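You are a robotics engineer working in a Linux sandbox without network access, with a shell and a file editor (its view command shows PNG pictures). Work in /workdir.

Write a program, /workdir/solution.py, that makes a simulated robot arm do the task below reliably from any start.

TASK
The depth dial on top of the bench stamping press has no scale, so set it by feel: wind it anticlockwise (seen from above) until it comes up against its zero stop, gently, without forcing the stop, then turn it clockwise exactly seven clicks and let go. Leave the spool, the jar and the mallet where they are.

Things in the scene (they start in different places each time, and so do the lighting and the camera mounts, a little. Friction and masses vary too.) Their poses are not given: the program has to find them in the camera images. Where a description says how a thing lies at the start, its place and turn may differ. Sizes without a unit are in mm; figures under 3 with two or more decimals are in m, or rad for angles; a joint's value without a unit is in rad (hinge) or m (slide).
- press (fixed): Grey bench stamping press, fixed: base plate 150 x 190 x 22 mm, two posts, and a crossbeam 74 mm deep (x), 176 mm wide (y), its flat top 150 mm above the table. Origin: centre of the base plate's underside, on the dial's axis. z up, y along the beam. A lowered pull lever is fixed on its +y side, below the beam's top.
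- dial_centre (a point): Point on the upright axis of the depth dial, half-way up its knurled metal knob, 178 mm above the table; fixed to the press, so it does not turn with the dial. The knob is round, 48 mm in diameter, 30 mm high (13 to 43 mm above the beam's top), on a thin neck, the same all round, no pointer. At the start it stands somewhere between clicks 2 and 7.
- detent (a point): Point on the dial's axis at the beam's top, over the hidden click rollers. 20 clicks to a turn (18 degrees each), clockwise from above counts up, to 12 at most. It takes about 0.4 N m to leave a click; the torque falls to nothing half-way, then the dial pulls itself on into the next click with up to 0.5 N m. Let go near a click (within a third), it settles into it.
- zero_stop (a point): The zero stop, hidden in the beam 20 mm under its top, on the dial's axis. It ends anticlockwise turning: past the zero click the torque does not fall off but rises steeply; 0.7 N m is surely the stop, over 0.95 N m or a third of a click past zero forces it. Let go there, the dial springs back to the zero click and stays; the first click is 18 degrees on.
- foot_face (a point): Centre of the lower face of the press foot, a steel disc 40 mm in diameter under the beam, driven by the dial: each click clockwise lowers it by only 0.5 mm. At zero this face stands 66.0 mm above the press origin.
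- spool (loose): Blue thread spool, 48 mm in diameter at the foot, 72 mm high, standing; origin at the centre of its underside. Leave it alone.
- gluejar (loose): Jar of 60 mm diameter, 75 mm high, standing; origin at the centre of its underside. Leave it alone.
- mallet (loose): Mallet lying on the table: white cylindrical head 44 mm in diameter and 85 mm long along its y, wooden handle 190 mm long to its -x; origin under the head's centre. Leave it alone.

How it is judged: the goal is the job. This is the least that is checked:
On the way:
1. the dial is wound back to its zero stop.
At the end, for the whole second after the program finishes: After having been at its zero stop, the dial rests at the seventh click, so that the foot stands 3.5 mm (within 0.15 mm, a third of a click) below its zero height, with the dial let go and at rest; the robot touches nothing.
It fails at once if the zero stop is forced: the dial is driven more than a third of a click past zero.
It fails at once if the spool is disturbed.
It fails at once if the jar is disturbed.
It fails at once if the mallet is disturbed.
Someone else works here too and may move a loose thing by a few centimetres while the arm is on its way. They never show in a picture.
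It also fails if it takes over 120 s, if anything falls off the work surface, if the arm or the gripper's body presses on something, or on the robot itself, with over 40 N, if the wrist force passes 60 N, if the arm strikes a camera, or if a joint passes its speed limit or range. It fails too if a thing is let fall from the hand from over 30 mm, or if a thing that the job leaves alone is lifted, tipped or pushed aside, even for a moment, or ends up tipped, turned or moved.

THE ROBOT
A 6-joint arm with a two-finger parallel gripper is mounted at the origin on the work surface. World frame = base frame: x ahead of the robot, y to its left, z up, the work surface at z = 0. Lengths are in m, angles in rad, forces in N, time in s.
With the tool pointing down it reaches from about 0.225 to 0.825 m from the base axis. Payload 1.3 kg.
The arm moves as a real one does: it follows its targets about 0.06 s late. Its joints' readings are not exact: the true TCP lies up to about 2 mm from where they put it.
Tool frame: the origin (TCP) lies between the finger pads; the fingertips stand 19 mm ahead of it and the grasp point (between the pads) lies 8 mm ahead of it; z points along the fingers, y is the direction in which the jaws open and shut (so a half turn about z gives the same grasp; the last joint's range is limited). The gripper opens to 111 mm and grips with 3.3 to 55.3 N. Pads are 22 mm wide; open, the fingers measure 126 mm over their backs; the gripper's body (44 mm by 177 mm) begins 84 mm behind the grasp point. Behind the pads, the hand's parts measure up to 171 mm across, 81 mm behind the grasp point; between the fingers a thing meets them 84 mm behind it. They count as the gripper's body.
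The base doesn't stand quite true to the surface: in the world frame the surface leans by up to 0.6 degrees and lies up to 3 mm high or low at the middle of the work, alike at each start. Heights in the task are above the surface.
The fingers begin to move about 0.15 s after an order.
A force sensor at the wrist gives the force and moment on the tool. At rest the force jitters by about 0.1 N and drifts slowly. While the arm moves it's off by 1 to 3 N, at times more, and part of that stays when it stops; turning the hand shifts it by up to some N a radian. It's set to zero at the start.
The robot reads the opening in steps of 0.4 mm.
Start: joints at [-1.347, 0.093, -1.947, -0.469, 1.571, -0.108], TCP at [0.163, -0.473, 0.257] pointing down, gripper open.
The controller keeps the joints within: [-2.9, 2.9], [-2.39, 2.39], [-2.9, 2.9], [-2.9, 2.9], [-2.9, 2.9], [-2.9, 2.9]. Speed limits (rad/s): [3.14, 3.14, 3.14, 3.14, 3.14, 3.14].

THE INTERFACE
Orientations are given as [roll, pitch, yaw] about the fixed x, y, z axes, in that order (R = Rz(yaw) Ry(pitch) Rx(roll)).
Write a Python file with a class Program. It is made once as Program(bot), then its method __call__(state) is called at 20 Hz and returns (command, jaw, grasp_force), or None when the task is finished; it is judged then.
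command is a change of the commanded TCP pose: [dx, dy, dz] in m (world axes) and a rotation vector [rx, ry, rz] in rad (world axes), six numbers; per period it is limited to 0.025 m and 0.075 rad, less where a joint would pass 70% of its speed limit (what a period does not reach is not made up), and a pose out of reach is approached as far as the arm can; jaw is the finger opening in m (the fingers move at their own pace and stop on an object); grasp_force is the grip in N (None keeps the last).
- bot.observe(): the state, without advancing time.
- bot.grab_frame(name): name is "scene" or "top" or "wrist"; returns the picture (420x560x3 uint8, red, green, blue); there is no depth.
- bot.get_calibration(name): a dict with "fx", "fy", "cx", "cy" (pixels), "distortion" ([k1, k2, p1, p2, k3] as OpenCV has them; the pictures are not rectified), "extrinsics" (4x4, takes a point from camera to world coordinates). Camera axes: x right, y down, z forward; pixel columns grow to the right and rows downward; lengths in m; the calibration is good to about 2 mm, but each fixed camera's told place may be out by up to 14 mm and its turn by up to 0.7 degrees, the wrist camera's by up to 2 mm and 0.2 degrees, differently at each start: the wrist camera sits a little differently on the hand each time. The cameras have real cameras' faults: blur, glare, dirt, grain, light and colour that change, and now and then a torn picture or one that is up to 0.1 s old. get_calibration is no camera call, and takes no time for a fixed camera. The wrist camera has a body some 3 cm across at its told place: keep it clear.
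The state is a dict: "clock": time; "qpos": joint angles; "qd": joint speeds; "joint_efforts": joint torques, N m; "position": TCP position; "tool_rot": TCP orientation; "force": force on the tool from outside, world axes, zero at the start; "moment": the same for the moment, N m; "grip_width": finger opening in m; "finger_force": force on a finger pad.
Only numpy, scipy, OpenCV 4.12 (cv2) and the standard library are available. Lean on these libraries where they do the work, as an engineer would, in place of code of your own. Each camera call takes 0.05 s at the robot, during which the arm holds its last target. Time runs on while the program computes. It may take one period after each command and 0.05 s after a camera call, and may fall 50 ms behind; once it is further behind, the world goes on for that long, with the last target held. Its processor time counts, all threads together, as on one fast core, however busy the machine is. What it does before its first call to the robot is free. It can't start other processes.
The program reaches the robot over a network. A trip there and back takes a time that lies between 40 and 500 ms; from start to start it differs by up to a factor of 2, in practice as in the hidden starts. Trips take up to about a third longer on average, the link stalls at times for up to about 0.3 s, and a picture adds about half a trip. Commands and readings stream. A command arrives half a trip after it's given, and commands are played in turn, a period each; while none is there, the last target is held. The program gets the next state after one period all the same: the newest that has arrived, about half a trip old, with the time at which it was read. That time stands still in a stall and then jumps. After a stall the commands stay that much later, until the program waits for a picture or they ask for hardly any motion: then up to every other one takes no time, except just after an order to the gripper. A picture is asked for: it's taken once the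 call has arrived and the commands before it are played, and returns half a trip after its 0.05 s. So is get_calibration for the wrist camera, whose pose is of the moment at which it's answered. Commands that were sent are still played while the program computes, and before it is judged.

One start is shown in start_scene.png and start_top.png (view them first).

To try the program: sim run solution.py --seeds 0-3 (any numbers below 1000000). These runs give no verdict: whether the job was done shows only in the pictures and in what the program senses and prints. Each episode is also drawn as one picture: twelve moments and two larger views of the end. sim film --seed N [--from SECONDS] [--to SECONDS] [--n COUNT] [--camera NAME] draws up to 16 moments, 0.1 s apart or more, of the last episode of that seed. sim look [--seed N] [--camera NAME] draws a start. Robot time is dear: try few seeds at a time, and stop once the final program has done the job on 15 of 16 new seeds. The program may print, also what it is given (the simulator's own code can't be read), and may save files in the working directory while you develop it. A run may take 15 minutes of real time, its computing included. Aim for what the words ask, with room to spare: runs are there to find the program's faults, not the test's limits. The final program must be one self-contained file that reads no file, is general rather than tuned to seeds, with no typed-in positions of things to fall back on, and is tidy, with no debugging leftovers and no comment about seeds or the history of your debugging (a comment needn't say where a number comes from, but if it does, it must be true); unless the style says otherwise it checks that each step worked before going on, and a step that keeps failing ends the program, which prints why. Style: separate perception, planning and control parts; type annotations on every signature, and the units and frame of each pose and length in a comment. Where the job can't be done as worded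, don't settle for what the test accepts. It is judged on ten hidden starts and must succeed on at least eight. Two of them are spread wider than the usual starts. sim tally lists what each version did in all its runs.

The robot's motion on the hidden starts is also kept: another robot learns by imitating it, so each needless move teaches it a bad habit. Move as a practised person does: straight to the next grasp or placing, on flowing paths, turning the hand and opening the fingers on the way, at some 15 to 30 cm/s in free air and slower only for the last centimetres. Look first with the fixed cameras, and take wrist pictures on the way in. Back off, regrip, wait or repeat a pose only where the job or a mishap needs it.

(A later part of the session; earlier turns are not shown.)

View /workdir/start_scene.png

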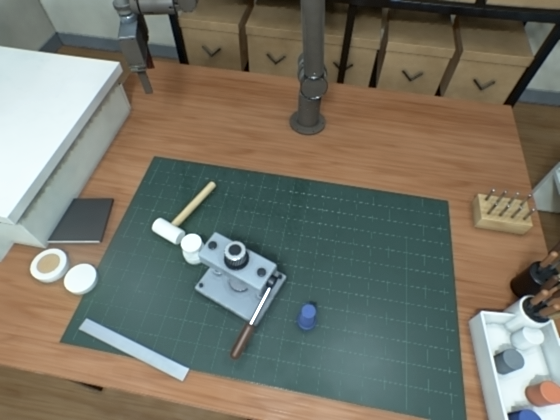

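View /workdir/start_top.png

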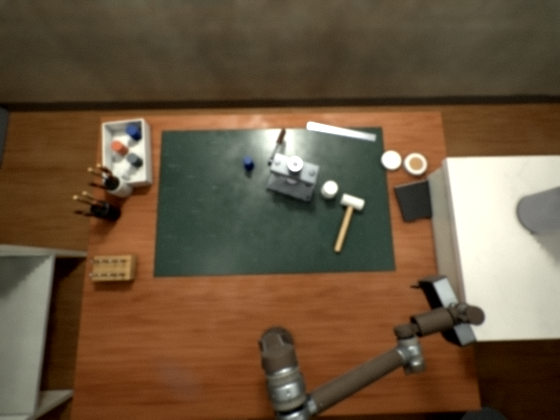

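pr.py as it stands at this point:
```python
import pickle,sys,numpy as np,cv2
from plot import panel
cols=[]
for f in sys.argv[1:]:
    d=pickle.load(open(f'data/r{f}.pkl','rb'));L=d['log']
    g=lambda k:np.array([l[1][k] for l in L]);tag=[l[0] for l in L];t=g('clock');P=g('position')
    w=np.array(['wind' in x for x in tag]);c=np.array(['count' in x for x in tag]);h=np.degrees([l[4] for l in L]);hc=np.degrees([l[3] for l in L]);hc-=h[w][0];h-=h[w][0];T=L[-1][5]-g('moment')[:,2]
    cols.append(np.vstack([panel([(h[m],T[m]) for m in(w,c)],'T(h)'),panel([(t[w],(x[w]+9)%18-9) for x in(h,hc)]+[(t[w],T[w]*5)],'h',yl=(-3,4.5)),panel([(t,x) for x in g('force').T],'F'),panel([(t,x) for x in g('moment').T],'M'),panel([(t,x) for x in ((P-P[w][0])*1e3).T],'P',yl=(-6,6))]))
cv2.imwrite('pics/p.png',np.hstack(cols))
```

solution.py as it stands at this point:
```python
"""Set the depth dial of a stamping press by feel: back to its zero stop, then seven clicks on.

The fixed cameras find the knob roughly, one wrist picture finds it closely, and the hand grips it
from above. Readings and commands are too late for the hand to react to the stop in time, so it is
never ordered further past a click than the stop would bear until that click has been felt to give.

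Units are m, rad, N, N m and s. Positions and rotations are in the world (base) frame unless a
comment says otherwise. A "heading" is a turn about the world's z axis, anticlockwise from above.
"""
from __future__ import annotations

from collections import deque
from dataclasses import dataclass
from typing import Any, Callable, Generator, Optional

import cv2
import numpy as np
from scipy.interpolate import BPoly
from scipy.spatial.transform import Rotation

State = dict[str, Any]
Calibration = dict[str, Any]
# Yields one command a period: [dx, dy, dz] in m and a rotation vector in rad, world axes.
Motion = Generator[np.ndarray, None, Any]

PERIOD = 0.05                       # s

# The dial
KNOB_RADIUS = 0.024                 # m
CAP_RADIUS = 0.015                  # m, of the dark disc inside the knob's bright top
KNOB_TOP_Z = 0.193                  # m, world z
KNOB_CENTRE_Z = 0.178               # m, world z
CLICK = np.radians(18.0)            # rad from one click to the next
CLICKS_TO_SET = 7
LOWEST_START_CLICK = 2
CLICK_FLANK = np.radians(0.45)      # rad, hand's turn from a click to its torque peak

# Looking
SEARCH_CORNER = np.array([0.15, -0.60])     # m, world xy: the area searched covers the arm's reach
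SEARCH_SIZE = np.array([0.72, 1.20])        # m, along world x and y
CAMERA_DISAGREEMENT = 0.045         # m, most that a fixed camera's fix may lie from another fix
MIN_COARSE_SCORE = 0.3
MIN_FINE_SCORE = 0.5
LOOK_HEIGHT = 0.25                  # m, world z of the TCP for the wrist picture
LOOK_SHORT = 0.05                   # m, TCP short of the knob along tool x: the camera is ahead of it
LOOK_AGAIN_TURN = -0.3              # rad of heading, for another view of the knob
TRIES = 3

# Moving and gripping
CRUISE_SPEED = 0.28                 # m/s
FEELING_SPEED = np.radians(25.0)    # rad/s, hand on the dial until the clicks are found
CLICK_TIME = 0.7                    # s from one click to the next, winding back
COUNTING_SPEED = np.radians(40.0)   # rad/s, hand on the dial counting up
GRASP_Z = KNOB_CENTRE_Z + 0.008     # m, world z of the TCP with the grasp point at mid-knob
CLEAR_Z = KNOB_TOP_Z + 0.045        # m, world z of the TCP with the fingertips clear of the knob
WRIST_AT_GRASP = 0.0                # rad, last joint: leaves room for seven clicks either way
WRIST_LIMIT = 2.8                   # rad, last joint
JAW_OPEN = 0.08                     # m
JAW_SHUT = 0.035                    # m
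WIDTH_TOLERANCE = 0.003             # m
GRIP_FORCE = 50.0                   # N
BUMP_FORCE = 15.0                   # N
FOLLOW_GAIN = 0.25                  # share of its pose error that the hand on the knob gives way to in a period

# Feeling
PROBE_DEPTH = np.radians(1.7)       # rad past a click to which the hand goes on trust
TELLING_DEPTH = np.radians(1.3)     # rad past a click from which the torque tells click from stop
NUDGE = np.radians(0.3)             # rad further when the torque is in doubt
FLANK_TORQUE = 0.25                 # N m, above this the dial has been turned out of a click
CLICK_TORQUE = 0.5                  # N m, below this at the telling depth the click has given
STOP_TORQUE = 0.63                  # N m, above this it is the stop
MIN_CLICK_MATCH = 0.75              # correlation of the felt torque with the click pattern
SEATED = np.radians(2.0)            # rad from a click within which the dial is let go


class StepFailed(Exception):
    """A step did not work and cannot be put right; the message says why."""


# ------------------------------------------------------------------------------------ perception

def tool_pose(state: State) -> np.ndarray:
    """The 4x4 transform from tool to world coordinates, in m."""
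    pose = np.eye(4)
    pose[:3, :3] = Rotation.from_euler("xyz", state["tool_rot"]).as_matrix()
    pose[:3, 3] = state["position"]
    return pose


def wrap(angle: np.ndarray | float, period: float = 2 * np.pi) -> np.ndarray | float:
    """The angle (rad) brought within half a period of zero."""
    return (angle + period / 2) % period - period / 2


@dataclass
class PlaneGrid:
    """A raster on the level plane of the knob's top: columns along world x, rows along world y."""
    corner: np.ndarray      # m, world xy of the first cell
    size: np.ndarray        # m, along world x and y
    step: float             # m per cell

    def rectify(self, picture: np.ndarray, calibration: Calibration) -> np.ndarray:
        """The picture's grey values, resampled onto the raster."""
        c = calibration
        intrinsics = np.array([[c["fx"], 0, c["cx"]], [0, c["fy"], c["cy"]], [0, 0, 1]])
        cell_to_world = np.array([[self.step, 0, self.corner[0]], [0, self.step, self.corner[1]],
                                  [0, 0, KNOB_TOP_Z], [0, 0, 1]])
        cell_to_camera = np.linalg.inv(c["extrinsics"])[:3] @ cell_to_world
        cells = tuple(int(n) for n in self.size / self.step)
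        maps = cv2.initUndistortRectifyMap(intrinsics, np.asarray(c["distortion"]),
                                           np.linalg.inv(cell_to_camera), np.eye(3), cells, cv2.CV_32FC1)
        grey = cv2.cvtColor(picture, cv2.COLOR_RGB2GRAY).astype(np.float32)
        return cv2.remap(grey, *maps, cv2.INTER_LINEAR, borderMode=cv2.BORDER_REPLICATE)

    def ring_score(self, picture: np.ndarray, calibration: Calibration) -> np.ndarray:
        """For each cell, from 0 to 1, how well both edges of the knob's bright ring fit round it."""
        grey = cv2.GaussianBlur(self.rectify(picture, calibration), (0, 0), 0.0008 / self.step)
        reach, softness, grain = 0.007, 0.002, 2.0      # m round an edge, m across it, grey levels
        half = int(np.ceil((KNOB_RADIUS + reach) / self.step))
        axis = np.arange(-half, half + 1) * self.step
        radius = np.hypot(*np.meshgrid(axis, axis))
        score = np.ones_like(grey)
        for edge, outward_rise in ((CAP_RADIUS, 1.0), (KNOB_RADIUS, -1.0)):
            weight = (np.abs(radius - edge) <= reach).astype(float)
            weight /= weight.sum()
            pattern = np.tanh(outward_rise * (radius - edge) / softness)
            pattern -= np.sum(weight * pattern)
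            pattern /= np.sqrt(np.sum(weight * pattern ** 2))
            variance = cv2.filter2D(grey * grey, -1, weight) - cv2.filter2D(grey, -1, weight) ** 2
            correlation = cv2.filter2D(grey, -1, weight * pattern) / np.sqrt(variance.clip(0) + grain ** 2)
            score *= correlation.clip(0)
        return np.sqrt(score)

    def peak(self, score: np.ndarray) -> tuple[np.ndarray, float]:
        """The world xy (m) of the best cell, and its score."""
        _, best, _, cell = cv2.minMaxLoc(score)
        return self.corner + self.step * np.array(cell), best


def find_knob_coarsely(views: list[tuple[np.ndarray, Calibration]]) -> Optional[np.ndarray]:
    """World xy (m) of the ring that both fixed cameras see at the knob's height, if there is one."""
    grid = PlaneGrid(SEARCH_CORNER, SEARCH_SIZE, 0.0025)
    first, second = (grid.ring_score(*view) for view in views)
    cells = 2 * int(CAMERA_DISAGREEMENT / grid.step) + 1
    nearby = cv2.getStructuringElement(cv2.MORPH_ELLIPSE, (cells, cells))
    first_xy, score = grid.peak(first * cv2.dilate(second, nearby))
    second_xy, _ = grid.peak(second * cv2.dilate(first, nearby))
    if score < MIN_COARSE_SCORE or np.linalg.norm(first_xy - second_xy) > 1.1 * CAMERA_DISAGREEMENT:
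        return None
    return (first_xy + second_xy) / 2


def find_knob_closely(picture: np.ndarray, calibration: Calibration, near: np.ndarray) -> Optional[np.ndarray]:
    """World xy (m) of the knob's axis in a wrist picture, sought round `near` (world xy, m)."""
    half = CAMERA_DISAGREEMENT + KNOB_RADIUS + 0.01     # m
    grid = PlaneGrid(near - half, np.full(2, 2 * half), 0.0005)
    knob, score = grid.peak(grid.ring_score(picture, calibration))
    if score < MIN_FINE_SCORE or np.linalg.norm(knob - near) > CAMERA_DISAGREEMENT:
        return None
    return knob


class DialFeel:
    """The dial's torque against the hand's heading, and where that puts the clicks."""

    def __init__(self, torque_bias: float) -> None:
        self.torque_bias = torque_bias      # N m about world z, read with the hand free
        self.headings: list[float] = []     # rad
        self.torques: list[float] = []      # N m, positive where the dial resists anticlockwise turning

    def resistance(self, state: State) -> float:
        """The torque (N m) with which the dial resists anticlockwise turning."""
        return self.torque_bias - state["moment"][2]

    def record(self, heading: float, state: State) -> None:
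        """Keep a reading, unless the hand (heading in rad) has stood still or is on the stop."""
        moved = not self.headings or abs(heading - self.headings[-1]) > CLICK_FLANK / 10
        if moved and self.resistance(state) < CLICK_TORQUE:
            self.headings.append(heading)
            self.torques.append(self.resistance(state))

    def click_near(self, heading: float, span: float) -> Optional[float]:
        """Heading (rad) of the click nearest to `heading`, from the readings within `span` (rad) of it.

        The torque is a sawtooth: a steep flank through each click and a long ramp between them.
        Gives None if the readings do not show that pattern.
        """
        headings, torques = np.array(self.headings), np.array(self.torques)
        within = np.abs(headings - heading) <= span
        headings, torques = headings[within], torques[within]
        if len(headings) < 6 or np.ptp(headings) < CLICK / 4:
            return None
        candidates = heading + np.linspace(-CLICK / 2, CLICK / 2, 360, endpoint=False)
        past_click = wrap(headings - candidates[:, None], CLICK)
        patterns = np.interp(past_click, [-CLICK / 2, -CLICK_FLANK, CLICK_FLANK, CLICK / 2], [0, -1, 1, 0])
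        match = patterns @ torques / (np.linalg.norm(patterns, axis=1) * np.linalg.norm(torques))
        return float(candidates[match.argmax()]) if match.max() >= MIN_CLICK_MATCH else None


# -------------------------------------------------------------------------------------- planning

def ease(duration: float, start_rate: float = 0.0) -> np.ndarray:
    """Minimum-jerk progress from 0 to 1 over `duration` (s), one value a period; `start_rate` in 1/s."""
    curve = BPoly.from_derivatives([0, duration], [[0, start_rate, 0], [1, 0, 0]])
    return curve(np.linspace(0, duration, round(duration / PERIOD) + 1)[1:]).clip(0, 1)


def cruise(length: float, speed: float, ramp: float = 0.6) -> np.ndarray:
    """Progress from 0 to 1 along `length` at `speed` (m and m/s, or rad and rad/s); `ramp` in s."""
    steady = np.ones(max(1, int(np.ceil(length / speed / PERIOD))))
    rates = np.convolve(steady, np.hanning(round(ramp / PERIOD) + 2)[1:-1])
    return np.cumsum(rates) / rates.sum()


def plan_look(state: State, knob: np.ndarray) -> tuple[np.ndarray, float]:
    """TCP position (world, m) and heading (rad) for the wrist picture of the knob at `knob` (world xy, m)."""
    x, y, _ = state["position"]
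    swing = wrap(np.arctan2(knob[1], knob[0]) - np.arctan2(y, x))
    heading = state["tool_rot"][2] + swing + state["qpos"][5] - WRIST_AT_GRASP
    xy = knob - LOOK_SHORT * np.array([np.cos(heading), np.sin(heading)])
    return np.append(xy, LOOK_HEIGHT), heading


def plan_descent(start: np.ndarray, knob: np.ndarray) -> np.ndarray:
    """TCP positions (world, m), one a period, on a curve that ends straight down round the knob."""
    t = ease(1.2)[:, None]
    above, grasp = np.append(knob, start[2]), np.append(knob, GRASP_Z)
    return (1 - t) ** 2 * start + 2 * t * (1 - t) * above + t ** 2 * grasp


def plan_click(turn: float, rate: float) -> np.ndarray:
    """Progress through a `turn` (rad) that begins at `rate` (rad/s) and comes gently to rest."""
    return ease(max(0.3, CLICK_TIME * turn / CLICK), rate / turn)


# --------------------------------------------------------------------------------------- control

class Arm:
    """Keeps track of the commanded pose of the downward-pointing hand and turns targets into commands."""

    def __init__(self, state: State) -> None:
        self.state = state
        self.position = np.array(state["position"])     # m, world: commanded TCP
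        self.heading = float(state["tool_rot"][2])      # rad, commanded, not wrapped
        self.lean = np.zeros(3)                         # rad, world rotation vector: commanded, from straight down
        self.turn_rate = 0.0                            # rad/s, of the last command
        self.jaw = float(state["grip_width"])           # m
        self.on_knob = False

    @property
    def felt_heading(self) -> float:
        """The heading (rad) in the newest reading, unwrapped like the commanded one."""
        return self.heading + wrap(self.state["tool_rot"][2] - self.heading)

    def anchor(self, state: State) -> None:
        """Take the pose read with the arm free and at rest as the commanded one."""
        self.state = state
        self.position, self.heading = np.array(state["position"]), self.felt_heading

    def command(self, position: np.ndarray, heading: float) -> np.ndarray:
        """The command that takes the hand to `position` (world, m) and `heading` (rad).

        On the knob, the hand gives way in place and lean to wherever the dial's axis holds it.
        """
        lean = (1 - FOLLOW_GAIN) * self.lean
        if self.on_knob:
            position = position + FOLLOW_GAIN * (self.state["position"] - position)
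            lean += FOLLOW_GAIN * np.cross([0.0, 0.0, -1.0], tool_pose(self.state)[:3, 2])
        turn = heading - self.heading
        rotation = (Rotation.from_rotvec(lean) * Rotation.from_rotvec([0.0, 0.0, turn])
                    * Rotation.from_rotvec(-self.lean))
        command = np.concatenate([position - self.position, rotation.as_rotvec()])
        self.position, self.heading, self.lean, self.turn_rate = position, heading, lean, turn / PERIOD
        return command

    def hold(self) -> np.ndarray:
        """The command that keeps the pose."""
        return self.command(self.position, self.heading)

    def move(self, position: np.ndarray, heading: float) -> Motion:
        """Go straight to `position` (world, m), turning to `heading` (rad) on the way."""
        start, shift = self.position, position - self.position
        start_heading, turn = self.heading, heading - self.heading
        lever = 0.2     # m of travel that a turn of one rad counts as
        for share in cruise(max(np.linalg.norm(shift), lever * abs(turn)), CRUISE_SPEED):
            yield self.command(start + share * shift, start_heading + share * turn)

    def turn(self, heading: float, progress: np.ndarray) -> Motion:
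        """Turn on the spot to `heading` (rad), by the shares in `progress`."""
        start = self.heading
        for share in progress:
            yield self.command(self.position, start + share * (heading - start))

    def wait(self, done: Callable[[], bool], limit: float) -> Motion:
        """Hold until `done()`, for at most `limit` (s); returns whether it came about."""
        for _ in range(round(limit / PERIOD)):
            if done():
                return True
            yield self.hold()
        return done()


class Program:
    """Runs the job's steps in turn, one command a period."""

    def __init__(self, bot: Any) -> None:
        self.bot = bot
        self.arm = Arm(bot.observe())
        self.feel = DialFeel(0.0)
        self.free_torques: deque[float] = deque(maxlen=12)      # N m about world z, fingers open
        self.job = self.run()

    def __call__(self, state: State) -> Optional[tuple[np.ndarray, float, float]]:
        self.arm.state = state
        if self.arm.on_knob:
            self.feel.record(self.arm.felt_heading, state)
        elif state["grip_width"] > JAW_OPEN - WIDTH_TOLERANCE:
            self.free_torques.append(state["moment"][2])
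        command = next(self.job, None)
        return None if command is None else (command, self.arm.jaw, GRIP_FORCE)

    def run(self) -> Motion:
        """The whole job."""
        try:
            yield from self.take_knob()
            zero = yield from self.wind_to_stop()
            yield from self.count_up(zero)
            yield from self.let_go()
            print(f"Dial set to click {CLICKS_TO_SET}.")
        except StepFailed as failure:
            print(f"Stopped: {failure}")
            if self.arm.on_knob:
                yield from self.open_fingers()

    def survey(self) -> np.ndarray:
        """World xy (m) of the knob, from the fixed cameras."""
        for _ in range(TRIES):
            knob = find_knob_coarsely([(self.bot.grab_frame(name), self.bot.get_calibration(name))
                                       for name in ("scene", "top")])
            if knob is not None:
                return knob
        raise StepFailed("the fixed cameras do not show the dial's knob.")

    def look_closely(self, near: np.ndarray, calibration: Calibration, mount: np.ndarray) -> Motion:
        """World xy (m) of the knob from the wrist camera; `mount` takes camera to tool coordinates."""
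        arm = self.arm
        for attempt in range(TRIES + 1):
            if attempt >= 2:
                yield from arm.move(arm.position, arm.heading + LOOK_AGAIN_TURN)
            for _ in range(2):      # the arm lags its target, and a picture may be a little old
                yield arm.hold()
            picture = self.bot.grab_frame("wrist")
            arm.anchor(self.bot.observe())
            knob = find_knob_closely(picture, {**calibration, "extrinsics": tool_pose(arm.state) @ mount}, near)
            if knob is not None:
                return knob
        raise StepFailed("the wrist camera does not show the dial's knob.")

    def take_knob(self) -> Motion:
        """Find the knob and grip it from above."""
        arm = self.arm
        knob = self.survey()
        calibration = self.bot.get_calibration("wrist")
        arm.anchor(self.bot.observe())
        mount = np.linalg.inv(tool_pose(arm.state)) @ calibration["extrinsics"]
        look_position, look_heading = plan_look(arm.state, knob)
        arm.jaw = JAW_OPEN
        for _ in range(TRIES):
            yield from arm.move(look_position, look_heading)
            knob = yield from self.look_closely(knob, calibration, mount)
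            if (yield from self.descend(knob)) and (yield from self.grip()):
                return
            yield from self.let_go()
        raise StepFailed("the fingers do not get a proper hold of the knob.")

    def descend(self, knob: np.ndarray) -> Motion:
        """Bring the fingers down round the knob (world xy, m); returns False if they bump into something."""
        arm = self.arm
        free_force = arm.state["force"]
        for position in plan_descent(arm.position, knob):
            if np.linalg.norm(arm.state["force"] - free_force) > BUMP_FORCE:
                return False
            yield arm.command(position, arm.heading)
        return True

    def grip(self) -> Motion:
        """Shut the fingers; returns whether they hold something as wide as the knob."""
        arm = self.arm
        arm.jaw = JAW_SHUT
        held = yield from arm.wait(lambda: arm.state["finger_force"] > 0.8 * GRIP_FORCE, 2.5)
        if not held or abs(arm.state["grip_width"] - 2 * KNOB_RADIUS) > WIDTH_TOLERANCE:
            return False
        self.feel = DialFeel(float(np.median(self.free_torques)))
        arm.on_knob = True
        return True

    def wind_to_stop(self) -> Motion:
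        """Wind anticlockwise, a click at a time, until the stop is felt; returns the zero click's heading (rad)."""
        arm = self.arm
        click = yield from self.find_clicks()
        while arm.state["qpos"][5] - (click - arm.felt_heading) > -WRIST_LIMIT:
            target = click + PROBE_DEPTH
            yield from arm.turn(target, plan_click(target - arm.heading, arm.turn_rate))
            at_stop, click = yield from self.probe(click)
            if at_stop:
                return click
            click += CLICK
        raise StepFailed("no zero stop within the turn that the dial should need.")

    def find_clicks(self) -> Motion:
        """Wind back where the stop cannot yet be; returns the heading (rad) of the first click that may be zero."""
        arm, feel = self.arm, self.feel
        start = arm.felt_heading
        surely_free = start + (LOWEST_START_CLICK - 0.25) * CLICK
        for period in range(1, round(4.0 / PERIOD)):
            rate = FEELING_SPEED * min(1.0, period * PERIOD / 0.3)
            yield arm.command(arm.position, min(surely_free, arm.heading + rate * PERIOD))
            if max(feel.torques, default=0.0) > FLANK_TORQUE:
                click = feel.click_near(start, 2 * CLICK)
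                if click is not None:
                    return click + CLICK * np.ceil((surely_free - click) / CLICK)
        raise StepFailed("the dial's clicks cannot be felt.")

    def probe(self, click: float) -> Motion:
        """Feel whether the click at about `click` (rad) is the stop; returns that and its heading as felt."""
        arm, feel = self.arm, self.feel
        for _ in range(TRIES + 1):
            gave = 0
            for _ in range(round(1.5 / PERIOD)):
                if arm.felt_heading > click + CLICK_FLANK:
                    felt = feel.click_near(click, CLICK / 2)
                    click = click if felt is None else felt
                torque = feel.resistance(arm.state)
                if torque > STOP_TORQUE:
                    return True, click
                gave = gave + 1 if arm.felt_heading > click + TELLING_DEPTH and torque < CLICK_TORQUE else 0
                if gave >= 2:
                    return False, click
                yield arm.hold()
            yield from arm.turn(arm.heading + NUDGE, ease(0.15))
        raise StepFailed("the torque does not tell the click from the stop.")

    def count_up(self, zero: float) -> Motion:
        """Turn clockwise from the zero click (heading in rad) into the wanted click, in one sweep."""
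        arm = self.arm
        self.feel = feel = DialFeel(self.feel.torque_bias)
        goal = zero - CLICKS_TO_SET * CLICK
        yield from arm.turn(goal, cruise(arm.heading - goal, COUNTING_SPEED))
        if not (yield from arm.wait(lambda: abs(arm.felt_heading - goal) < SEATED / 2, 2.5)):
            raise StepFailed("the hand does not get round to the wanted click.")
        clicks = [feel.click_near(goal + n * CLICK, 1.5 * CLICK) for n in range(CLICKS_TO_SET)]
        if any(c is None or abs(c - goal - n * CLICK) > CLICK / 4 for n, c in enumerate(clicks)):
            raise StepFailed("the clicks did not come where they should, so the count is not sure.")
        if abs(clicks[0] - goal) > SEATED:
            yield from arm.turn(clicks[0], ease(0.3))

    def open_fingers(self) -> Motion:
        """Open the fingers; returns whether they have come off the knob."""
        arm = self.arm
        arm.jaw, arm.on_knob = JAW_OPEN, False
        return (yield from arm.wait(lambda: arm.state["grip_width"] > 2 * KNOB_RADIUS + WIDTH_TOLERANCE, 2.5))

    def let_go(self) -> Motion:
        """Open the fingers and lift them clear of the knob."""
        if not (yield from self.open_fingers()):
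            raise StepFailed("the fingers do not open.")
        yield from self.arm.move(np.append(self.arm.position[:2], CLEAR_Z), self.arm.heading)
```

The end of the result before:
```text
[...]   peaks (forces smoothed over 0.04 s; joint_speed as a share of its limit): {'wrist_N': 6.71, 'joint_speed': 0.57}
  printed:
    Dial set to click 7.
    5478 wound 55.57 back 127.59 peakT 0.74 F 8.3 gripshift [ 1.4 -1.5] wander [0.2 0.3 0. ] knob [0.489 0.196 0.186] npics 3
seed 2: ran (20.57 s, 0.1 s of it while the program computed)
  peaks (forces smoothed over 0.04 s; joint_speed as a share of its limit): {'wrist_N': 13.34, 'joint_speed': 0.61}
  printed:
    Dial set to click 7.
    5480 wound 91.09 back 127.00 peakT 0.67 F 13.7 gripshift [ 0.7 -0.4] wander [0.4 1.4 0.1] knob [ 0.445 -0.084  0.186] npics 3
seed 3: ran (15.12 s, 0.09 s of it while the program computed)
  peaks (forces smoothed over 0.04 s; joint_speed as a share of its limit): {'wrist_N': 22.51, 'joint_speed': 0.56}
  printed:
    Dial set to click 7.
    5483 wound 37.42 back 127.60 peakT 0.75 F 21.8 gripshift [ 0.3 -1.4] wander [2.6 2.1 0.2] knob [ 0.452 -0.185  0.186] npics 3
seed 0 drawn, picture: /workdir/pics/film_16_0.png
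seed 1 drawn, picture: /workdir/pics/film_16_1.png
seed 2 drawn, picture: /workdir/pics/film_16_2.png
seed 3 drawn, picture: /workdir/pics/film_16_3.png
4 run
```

```bash
cd /workdir; python3 pr.py 5479 5483; python3 - <<'E'
import pickle,numpy as np
np.set_printoptions(precision=2,suppress=True,linewidth=200)
L=pickle.load(open(f'data/r5483.pkl','rb'))['log']
L=[l for l in L if 'wind' in l[0] or 'count' in l[0] or 'let' in l[0]];P0=L[0][1]['position']
for l in L[::3]:
    s=l[1];print(f"{s['clock']:.2f}",(s['position']-P0)*1e3,(l[2]-P0)*1e3,np.degrees([s['tool_rot'][0]%(2*np.pi)-np.pi,*s['tool_rot'][1:]]),s['force'],s['moment'],s['joint_efforts'],round(s['grip_width'],4))
E
```

View /workdir/pics/p.png

```text
6.04 [0. 0. 0.] [-0.21  1.01 -0.2 ] [  0.05  -0.03 -28.95] [ 0.1   0.23 -0.83] [ 0.04 -0.06 -0.02] [ 1.65 -6.66  5.08 -3.04 -0.11  0.07] 0.0475
6.19 [-0.01 -0.   -0.  ] [-0.09  0.42 -0.09] [  0.07  -0.03 -28.95] [ 0.62  0.4  -0.81] [ 0.05 -0.11 -0.01] [ 1.6  -7.06  4.88 -2.96 -0.21  0.1 ] 0.0475
6.35 [-0.01 -0.   -0.  ] [-0.05  0.17 -0.04] [  0.07  -0.04 -28.95] [ 0.81  0.57 -0.82] [ 0.07 -0.17  0.  ] [ 1.63 -7.47  4.82 -2.8  -0.27  0.07] 0.0475
6.50 [-0.01 -0.01 -0.  ] [-0.03  0.07 -0.02] [  0.07  -0.04 -28.95] [ 0.91  0.58 -0.67] [ 0.08 -0.19 -0.01] [ 0.64 -7.19  5.13 -2.56 -0.28 -0.07] 0.0475
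6.63 [-0.01  0.   -0.  ] [-0.02  0.03 -0.01] [  0.1   -0.04 -28.07] [ 1.47  1.73 -0.28] [ 0.14 -0.2  -0.44] [-0.07 -6.9   5.68 -2.3  -0.3  -0.58] 0.0475
6.78 [ 0.04  0.1  -0.  ] [ 0.01  0.05 -0.01] [  0.11  -0.05 -24.77] [ 1.4   1.32 -0.51] [ 0.15 -0.22 -0.27] [-0.27 -6.77  5.79 -2.31 -0.28 -0.46] 0.0475
6.94 [ 0.1   0.23 -0.01] [ 0.05  0.13 -0.01] [  0.11  -0.06 -20.29] [ 0.72  1.08 -0.82] [ 0.16 -0.22 -0.04] [-0.37 -6.73  5.81 -2.31 -0.24 -0.2 ] 0.0475
7.08 [ 0.14  0.36 -0.01] [ 0.1   0.24 -0.01] [  0.12  -0.07 -15.73] [ 0.94  0.37 -0.29] [ 0.17 -0.19  0.23] [-0.36 -6.73  5.86 -2.32 -0.23  0.12] 0.0475
7.24 [ 0.18  0.49 -0.01] [ 0.14  0.37 -0.01] [  0.13  -0.08 -11.34] [ 1.1   1.19 -0.78] [ 0.24 -0.17  0.38] [-0.37 -6.73  5.91 -2.35 -0.2   0.3 ] 0.0475
7.32 [ 0.18  0.49 -0.01] [ 0.16  0.44 -0.01] [  0.15  -0.08 -10.92] [ 0.35  1.38 -0.31] [ 0.27 -0.19 -0.09] [-0.38 -6.73  5.84 -2.34 -0.21 -0.17] 0.0475
7.53 [ 0.22  0.69 -0.02] [ 0.19  0.56 -0.01] [ 0.19 -0.12 -4.03] [1.15 1.77 0.03] [ 0.36 -0.08 -0.14] [-0.2  -6.73  5.9  -2.36 -0.23 -0.29] 0.0475
7.67 [ 0.23  0.89 -0.02] [ 0.22  0.72 -0.01] [ 0.19 -0.13  2.28] [-1.33  1.71  1.09] [0.43 0.04 0.4 ] [-0.14 -6.7   5.9  -2.24 -0.23  0.28] 0.0475
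7.84 [ 0.24  1.02 -0.03] [ 0.23  0.88 -0.02] [ 0.21 -0.16  7.06] [-1.73  2.82  1.29] [ 0.5   0.16 -0.02] [-0.18 -6.76  5.85 -2.26 -0.23 -0.13] 0.0475
7.98 [ 0.24  1.03 -0.03] [ 0.23  0.97 -0.02] [ 0.23 -0.18  7.73] [-1.85  3.41  1.53] [ 0.53  0.17 -0.59] [-0.79 -6.43  6.22 -2.22 -0.28 -0.78] 0.0475
8.12 [ 0.24  1.05 -0.03] [ 0.24  1.01 -0.03] [ 0.24 -0.19  8.19] [-1.6   3.43  1.67] [ 0.55  0.2  -0.69] [-1.63 -6.1   6.68 -2.09 -0.45 -0.91] 0.0475
8.30 [ 0.24  1.05 -0.03] [ 0.24  1.03 -0.03] [ 0.25 -0.19  8.38] [-1.79  3.71  1.66] [ 0.56  0.2  -0.73] [-2.72 -5.75  7.25 -1.68 -0.46 -0.91] 0.0475
8.44 [ 0.24  1.03 -0.03] [ 0.24  1.03 -0.03] [ 0.28 -0.22  8.47] [-1.48  4.22  1.52] [ 0.62  0.18 -0.75] [-2.93 -5.33  7.73 -1.54 -0.48 -0.91] 0.0475
8.59 [ 0.23  0.99 -0.03] [ 0.23  1.01 -0.03] [ 0.32 -0.25  8.38] [-1.39  4.93  1.77] [ 0.7   0.18 -0.67] [-3.37 -5.1   8.07 -1.39 -0.56 -0.47] 0.0475
8.74 [ 0.23  0.95 -0.03] [ 0.23  0.98 -0.03] [ 0.3  -0.23  7.11] [-1.41  4.6   1.25] [ 0.64  0.11 -0.08] [-3.58 -5.07  8.2  -1.38 -0.56  0.02] 0.0475
8.88 [ 0.23  0.9  -0.02] [ 0.23  0.95 -0.03] [ 0.3  -0.21  5.  ] [-1.06  3.26  0.98] [0.6  0.09 0.39] [-3.68 -5.04  8.12 -1.33 -0.55  0.49] 0.0475
9.03 [ 0.22  0.72 -0.02] [ 0.23  0.85 -0.02] [ 0.3  -0.18 -0.95] [0.52 4.25 0.27] [ 0.48 -0.05  0.07] [-3.95 -5.12  8.16 -1.31 -0.44  0.15] 0.0475
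9.16 [ 0.19  0.5  -0.01] [ 0.21  0.68 -0.02] [ 0.32 -0.15 -7.29] [0.91 3.41 0.56] [ 0.44 -0.14 -0.32] [-3.43 -5.12  8.13 -1.31 -0.36 -0.19] 0.0475
9.34 [ 0.14  0.35 -0.01] [ 0.18  0.5  -0.02] [  0.28  -0.11 -12.89] [0.13 2.5  0.21] [ 0.36 -0.2   0.34] [-3.48 -5.01  8.11 -1.42 -0.37  0.48] 0.0475
9.50 [ 0.07  0.14 -0.01] [ 0.13  0.33 -0.01] [  0.28  -0.08 -19.63] [1.63 1.6  0.76] [ 0.3  -0.2   0.04] [-3.59 -4.95  8.18 -1.43 -0.44  0.18] 0.0475
9.64 [-0.03 -0.08 -0.01] [ 0.06  0.13 -0.01] [  0.29  -0.04 -26.59] [0.83 3.56 0.03] [ 0.36 -0.15 -0.29] [-3.28 -4.85  8.17 -1.44 -0.42 -0.1 ] 0.0475
9.79 [-0.1  -0.18 -0.01] [-0.02 -0.04 -0.01] [  0.25  -0.02 -30.86] [0.43 3.1  0.  ] [ 0.3  -0.09  0.33] [-3.48 -4.75  8.23 -1.45 -0.51  0.47] 0.0475
9.94 [-0.21 -0.35 -0.02] [-0.11 -0.2  -0.02] [  0.23   0.01 -37.23] [0.41 2.13 0.94] [ 0.33 -0.    0.06] [-3.6  -4.74  8.26 -1.5  -0.52  0.24] 0.0475
10.09 [-0.37 -0.54 -0.03] [-0.24 -0.37 -0.02] [  0.23   0.06 -44.53] [0.34 3.91 0.64] [ 0.47  0.19 -0.27] [-3.26 -4.7   8.29 -1.53 -0.49 -0.08] 0.0475
10.25 [-0.47 -0.63 -0.03] [-0.36 -0.51 -0.03] [  0.18   0.07 -49.12] [-0.16  2.64  1.61] [0.49 0.3  0.36] [-3.47 -4.69  8.23 -1.56 -0.5   0.49] 0.0475
10.39 [-0.62 -0.75 -0.04] [-0.48 -0.63 -0.03] [  0.15   0.09 -55.18] [-1.33  4.64  1.95] [0.6  0.49 0.06] [-3.63 -4.74  8.25 -1.47 -0.42  0.25] 0.0475
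10.53 [-0.81 -0.88 -0.05] [-0.63 -0.75 -0.04] [  0.13   0.12 -62.06] [-2.25  4.63  3.91] [ 0.77  0.73 -0.2 ] [-3.43 -4.82  8.25 -1.46 -0.42 -0.05] 0.0475
10.68 [-0.9  -0.93 -0.06] [-0.78 -0.85 -0.05] [  0.08   0.11 -65.89] [-3.72  4.55  3.55] [0.84 0.94 0.51] [-3.48 -4.93  8.25 -1.39 -0.44  0.69] 0.0475
10.84 [-1.11 -1.01 -0.07] [-0.94 -0.93 -0.06] [  0.03   0.13 -73.11] [-4.26  5.68  5.21] [0.96 1.16 0.07] [-3.64 -5.06  8.19 -1.56 -0.51  0.22] 0.0475
10.98 [-1.32 -1.06 -0.09] [-1.13 -1.   -0.08] [ -0.01   0.15 -80.05] [-4.84  5.47  6.9 ] [ 1.13  1.42 -0.28] [-3.5  -5.19  8.14 -1.55 -0.52 -0.16] 0.0475
11.14 [-1.45 -1.08 -0.1 ] [-1.3  -1.04 -0.09] [ -0.07   0.13 -84.67] [-5.94  5.91  7.33] [1.2  1.59 0.37] [-3.6  -5.38  8.13 -1.58 -0.48  0.5 ] 0.0475
11.29 [-1.65 -1.08 -0.12] [-1.47 -1.07 -0.1 ] [ -0.11   0.15 -91.04] [-7.76  6.41  9.01] [1.38 1.85 0.11] [-3.68 -5.55  8.09 -1.8  -0.49  0.23] 0.0475
11.44 [-1.87 -1.06 -0.13] [-1.65 -1.07 -0.12] [ -0.17   0.15 -98.3 ] [-8.89  7.43 11.41] [ 1.55  2.1  -0.24] [-3.8  -5.83  8.14 -1.86 -0.59 -0.06] 0.0475
11.59 [-1.98 -1.03 -0.15] [-1.83 -1.05 -0.14] [  -0.22    0.12 -102.58] [-9.16  7.23 12.21] [1.65 2.27 0.38] [-3.65 -6.06  8.12 -1.83 -0.57  0.55] 0.0475
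11.74 [-2.16 -0.97 -0.16] [-1.99 -1.02 -0.15] [  -0.26    0.12 -108.9 ] [-10.15   8.44  13.43] [1.85 2.55 0.1 ] [-3.71 -6.28  8.14 -1.96 -0.57  0.23] 0.0475
11.88 [-2.32 -0.9  -0.19] [-2.16 -0.96 -0.17] [  -0.32    0.14 -114.89] [-10.36   8.75  16.25] [ 2.06  2.81 -0.19] [-3.46 -6.57  8.15 -1.99 -0.64 -0.06] 0.0475
12.03 [-2.4  -0.87 -0.19] [-2.29 -0.91 -0.18] [  -0.35    0.17 -117.87] [-11.51   8.81  16.33] [ 2.12  2.79 -0.34] [-3.47 -6.81  8.15 -1.93 -0.66 -0.21] 0.0475
12.18 [-2.42 -0.86 -0.19] [-2.29 -0.91 -0.18] [  -0.37    0.17 -118.53] [-11.21   8.74  16.64] [ 2.08  2.71 -0.35] [-3.57 -7.05  8.17 -1.83 -0.62 -0.18] 0.0475
12.33 [-2.43 -0.86 -0.19] [-2.29 -0.91 -0.18] [  -0.38    0.18 -118.57] [-10.5    8.42  16.3 ] [ 2.01  2.56 -0.33] [-3.58 -7.4   8.25 -1.7  -0.63 -0.2 ] 0.0475
12.47 [-2.43 -0.86 -0.19] [-2.29 -0.91 -0.18] [  -0.39    0.2  -118.58] [-10.04   8.29  16.17] [ 1.97  2.42 -0.33] [-3.65 -7.61  8.27 -1.66 -0.49 -0.23] 0.0475
12.63 [-2.29 -0.89 -0.24] [-2.29 -0.91 -0.18] [  -0.35    0.21 -118.35] [-3.25  4.39  3.66] [ 1.04  0.72 -0.17] [-3.23 -8.15  6.63 -3.45 -0.62 -0.14] 0.0483
12.79 [-5.78 -9.95 -0.57] [-2.29 -0.91  1.9 ] [  -0.18   -0.82 -118.93] [-0.97 -0.17 -0.12] [0.06 0.06 0.  ] [-0.28 -9.88  6.22 -2.85  0.12  0.15] 0.0687
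12.94 [-3.65 -6.01 -0.59] [-2.29 -0.91 15.03] [  -0.11   -0.56 -118.93] [ 0.86  0.49 -0.81] [0.05 0.01 0.  ] [  1.93 -11.97   5.47  -2.85   0.16   0.09] 0.0795
13.07 [-1.32 -2.28 -0.3 ] [-2.29 -0.91 36.52] [  -0.03    0.23 -118.93] [ 0.64  0.12 -0.4 ] [ 0.08 -0.07 -0.01] [  1.58 -13.58   4.92  -2.91   0.04   0.13] 0.0799
13.24 [-2.99 -3.41 -0.58] [-2.29 -0.91 49.64] [  -0.15   -0.27 -119.08] [-0.35 -0.55 -1.5 ] [ 0.04 -0.01  0.  ] [  1.84 -17.82   7.53  -1.23   0.1    0.14] 0.0799
13.40 [-5.56 -0.54  7.59] [-2.29 -0.91 51.73] [  -0.67    0.09 -119.13] [-0.81 -0.74 -1.09] [ 0.04 -0.01  0.01] [  1.91 -18.12  12.1   -1.27   0.18   0.11] 0.0799
```

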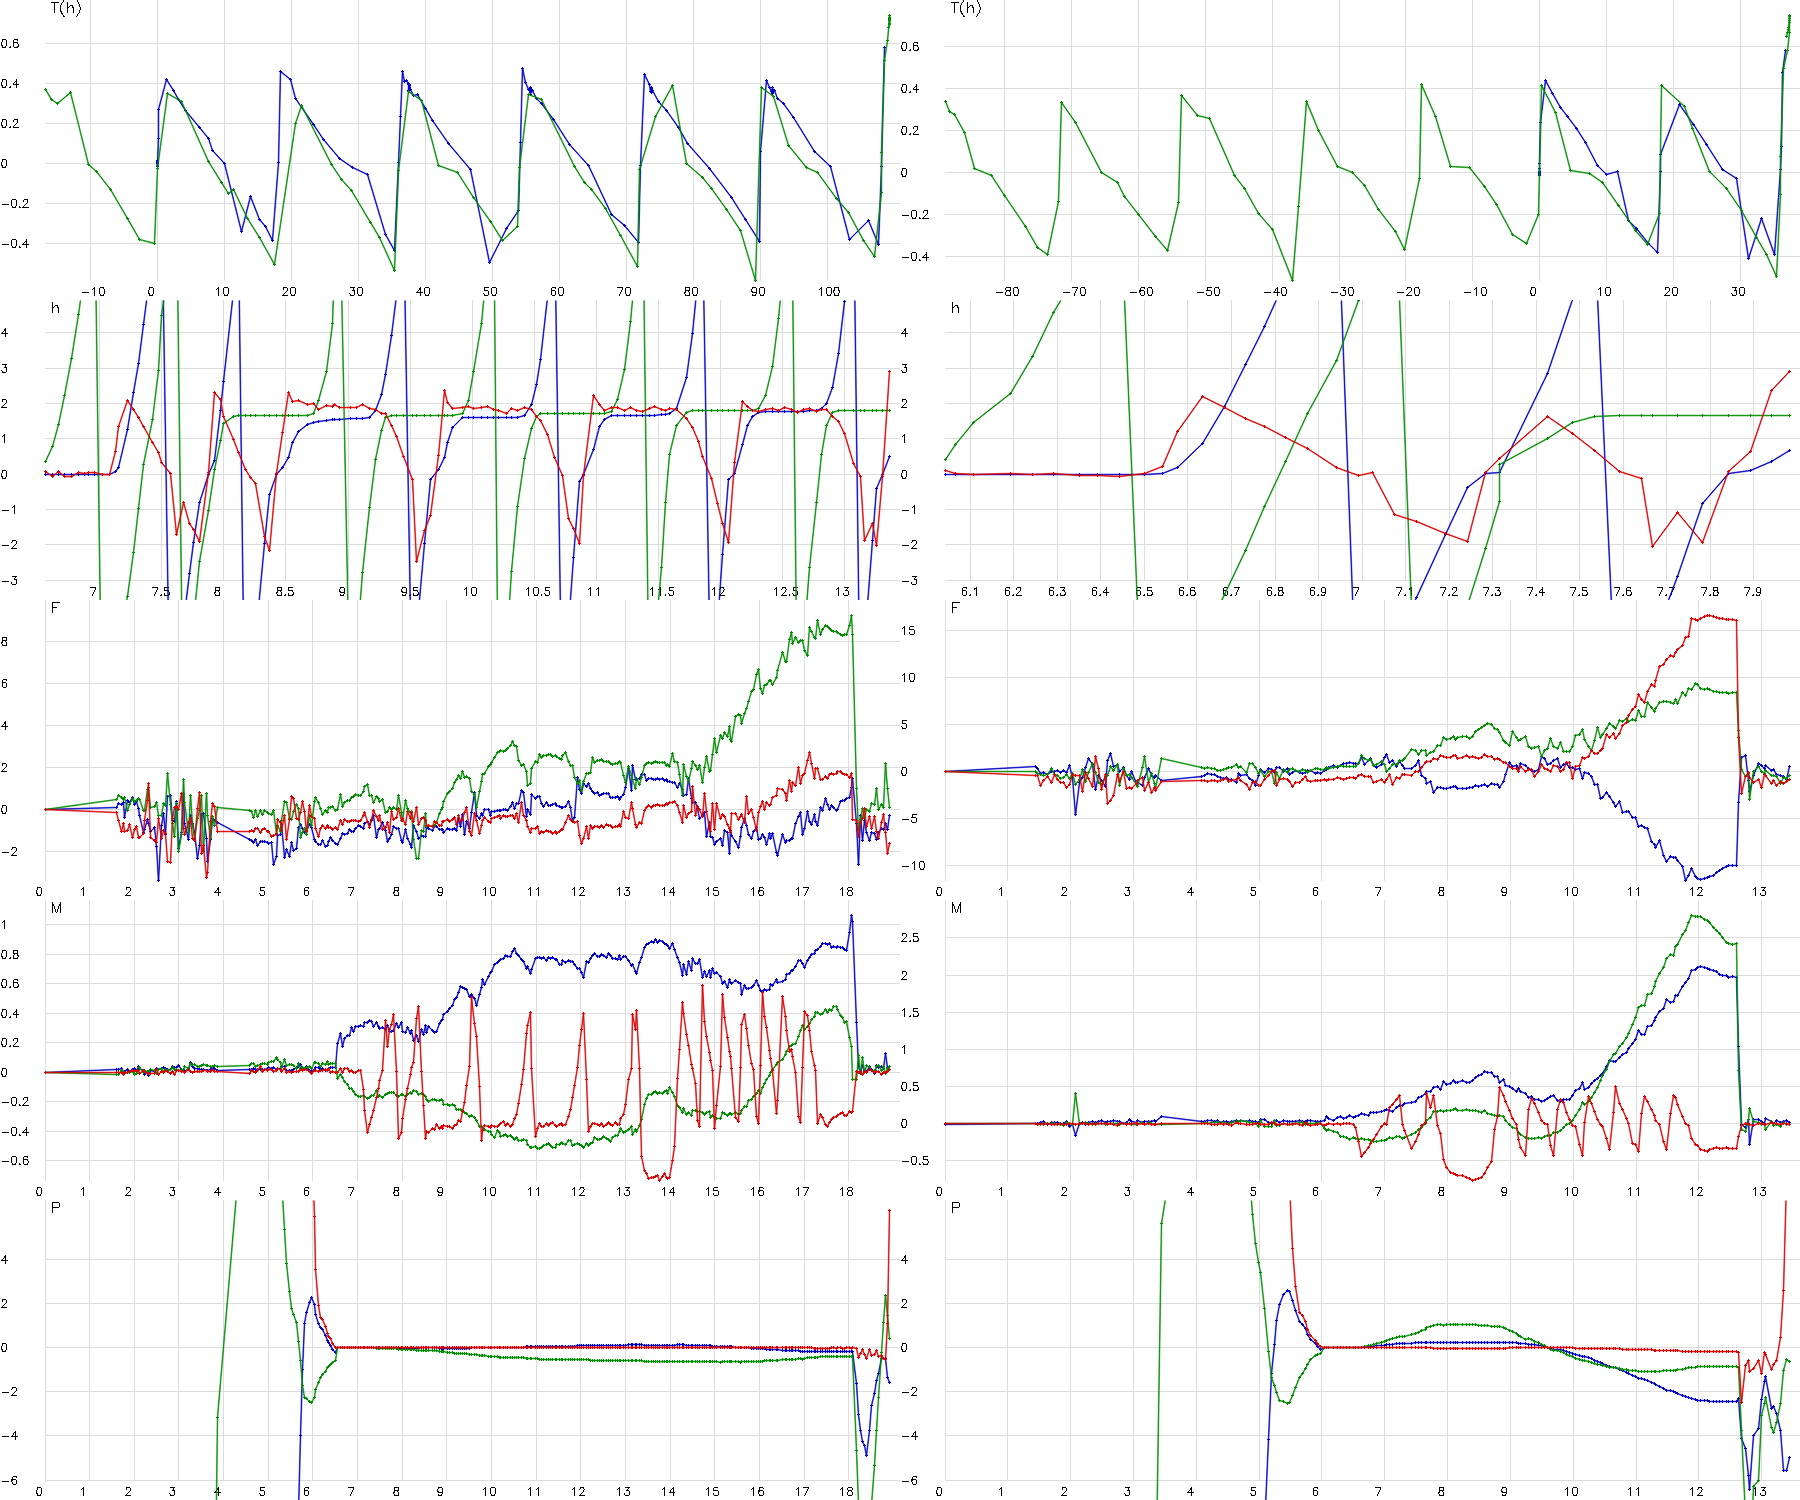

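```bash
cd /workdir; python3 - <<'E'
s=open('solution.py').read()
def rep(a,b):
    global s
    assert s.count(a)==1,a
    s=s.replace(a,b)
rep("share of its pose error that the hand on the knob gives way to in a period","share of its sideways error that the hand on the knob gives way to in a period\nCOMPLIANCE = 0.00015                # m/N, how far the hand on the knob leads a sideways force")
rep('''        self.lean = np.zeros(3)                         # rad, world rotation vector: commanded, from straight down
''','')
rep('''        self.on_knob = False

''','''        self.free_force = np.array(state["force"])      # N, world: read with the hand free and at rest
        self.on_knob = False

''')
rep('''np.array(state["position"]), self.felt_heading
''','''np.array(state["position"]), self.felt_heading
        self.free_force = np.array(state["force"])
''')
rep('''        free_force = arm.state["force"]
''','')
rep('''arm.state["force"] - free_force)''','''arm.load)''')
rep('''    def anchor(''','''    @property
    def load(self) -> np.ndarray:
        """The contact force (N, world) on the hand in the newest reading."""
        return self.state["force"] - self.free_force

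    def anchor(''')
a=s.index("        On the knob, the hand gives");b=s.index("        return command\n")
s=s[:a]+'''        On the knob, the hand gives way sideways to wherever the dial's axis pulls it.
        """
        position = np.array(position)
        if self.on_knob:
            pulled_to = self.state["position"] + COMPLIANCE * self.load
            position[:2] += FOLLOW_GAIN * (pulled_to - position)[:2]
        command = np.concatenate([position - self.position, [0.0, 0.0, heading - self.heading]])
        self.position, self.heading, self.turn_rate = position, heading, command[5] / PERIOD
'''+s[b:]
open('solution.py','w').write(s)
E
cat solution.py tail.py > dev.py; sim run dev.py --seeds 2-5 | tee out.txt; python3 pr.py $(grep wound out.txt | awk '{print $1}' | head -2)
```

View /workdir/pics/p.png

```text
seed 2: ran (20.77 s, 0.1 s of it while the program computed)
  peaks (forces smoothed over 0.04 s; joint_speed as a share of its limit): {'wrist_N': 12.03, 'joint_speed': 0.61}
  printed:
    Dial set to click 7.
    7984 wound 91.04 back 127.50 peakT 0.69 F 12.6 gripshift [ 0.7 -0.4] wander [0.4 1.1 0.1] knob [ 0.445 -0.084  0.186] npics 3
seed 3: ran (15.12 s, 0.09 s of it while the program computed)
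  peaks (forces smoothed over 0.04 s; joint_speed as a share of its limit): {'wrist_N': 23.23, 'joint_speed': 0.56}
  printed:
    Dial set to click 7.
    7988 wound 37.35 back 127.79 peakT 0.74 F 22.7 gripshift [ 0.3 -1.4] wander [2.7 2.  0.2] knob [ 0.452 -0.185  0.186] npics 3
seed 4: ran (20.65 s, 0.1 s of it while the program computed)
  peaks (forces smoothed over 0.04 s; joint_speed as a share of its limit): {'wrist_N': 8.3, 'joint_speed': 0.62}
  printed:
    Dial set to click 7.
    7987 wound 91.26 back 127.58 peakT 0.68 F 7.5 gripshift [ 0.4 -0.7] wander [0.8 1.5 0.1] knob [0.621 0.062 0.186] npics 3
seed 5: ran (17.47 s, 0.1 s of it while the program computed)
  peaks (forces smoothed over 0.04 s; joint_speed as a share of its limit): {'wrist_N': 22.96, 'joint_speed': 0.56}
  printed:
    Dial set to click 7.
    7989 wound 37.45 back 127.74 peakT 0.80 F 23.6 gripshift [0.6 0.3] wander [3.  4.2 0.2] knob [ 0.673 -0.009  0.186] npics 3
seed 2 drawn, picture: /workdir/pics/film_20_2.png
seed 3 drawn, picture: /workdir/pics/film_20_3.png
seed 4 drawn, picture: /workdir/pics/film_20_4.png
seed 5 drawn, picture: /workdir/pics/film_20_5.png
4 run
```

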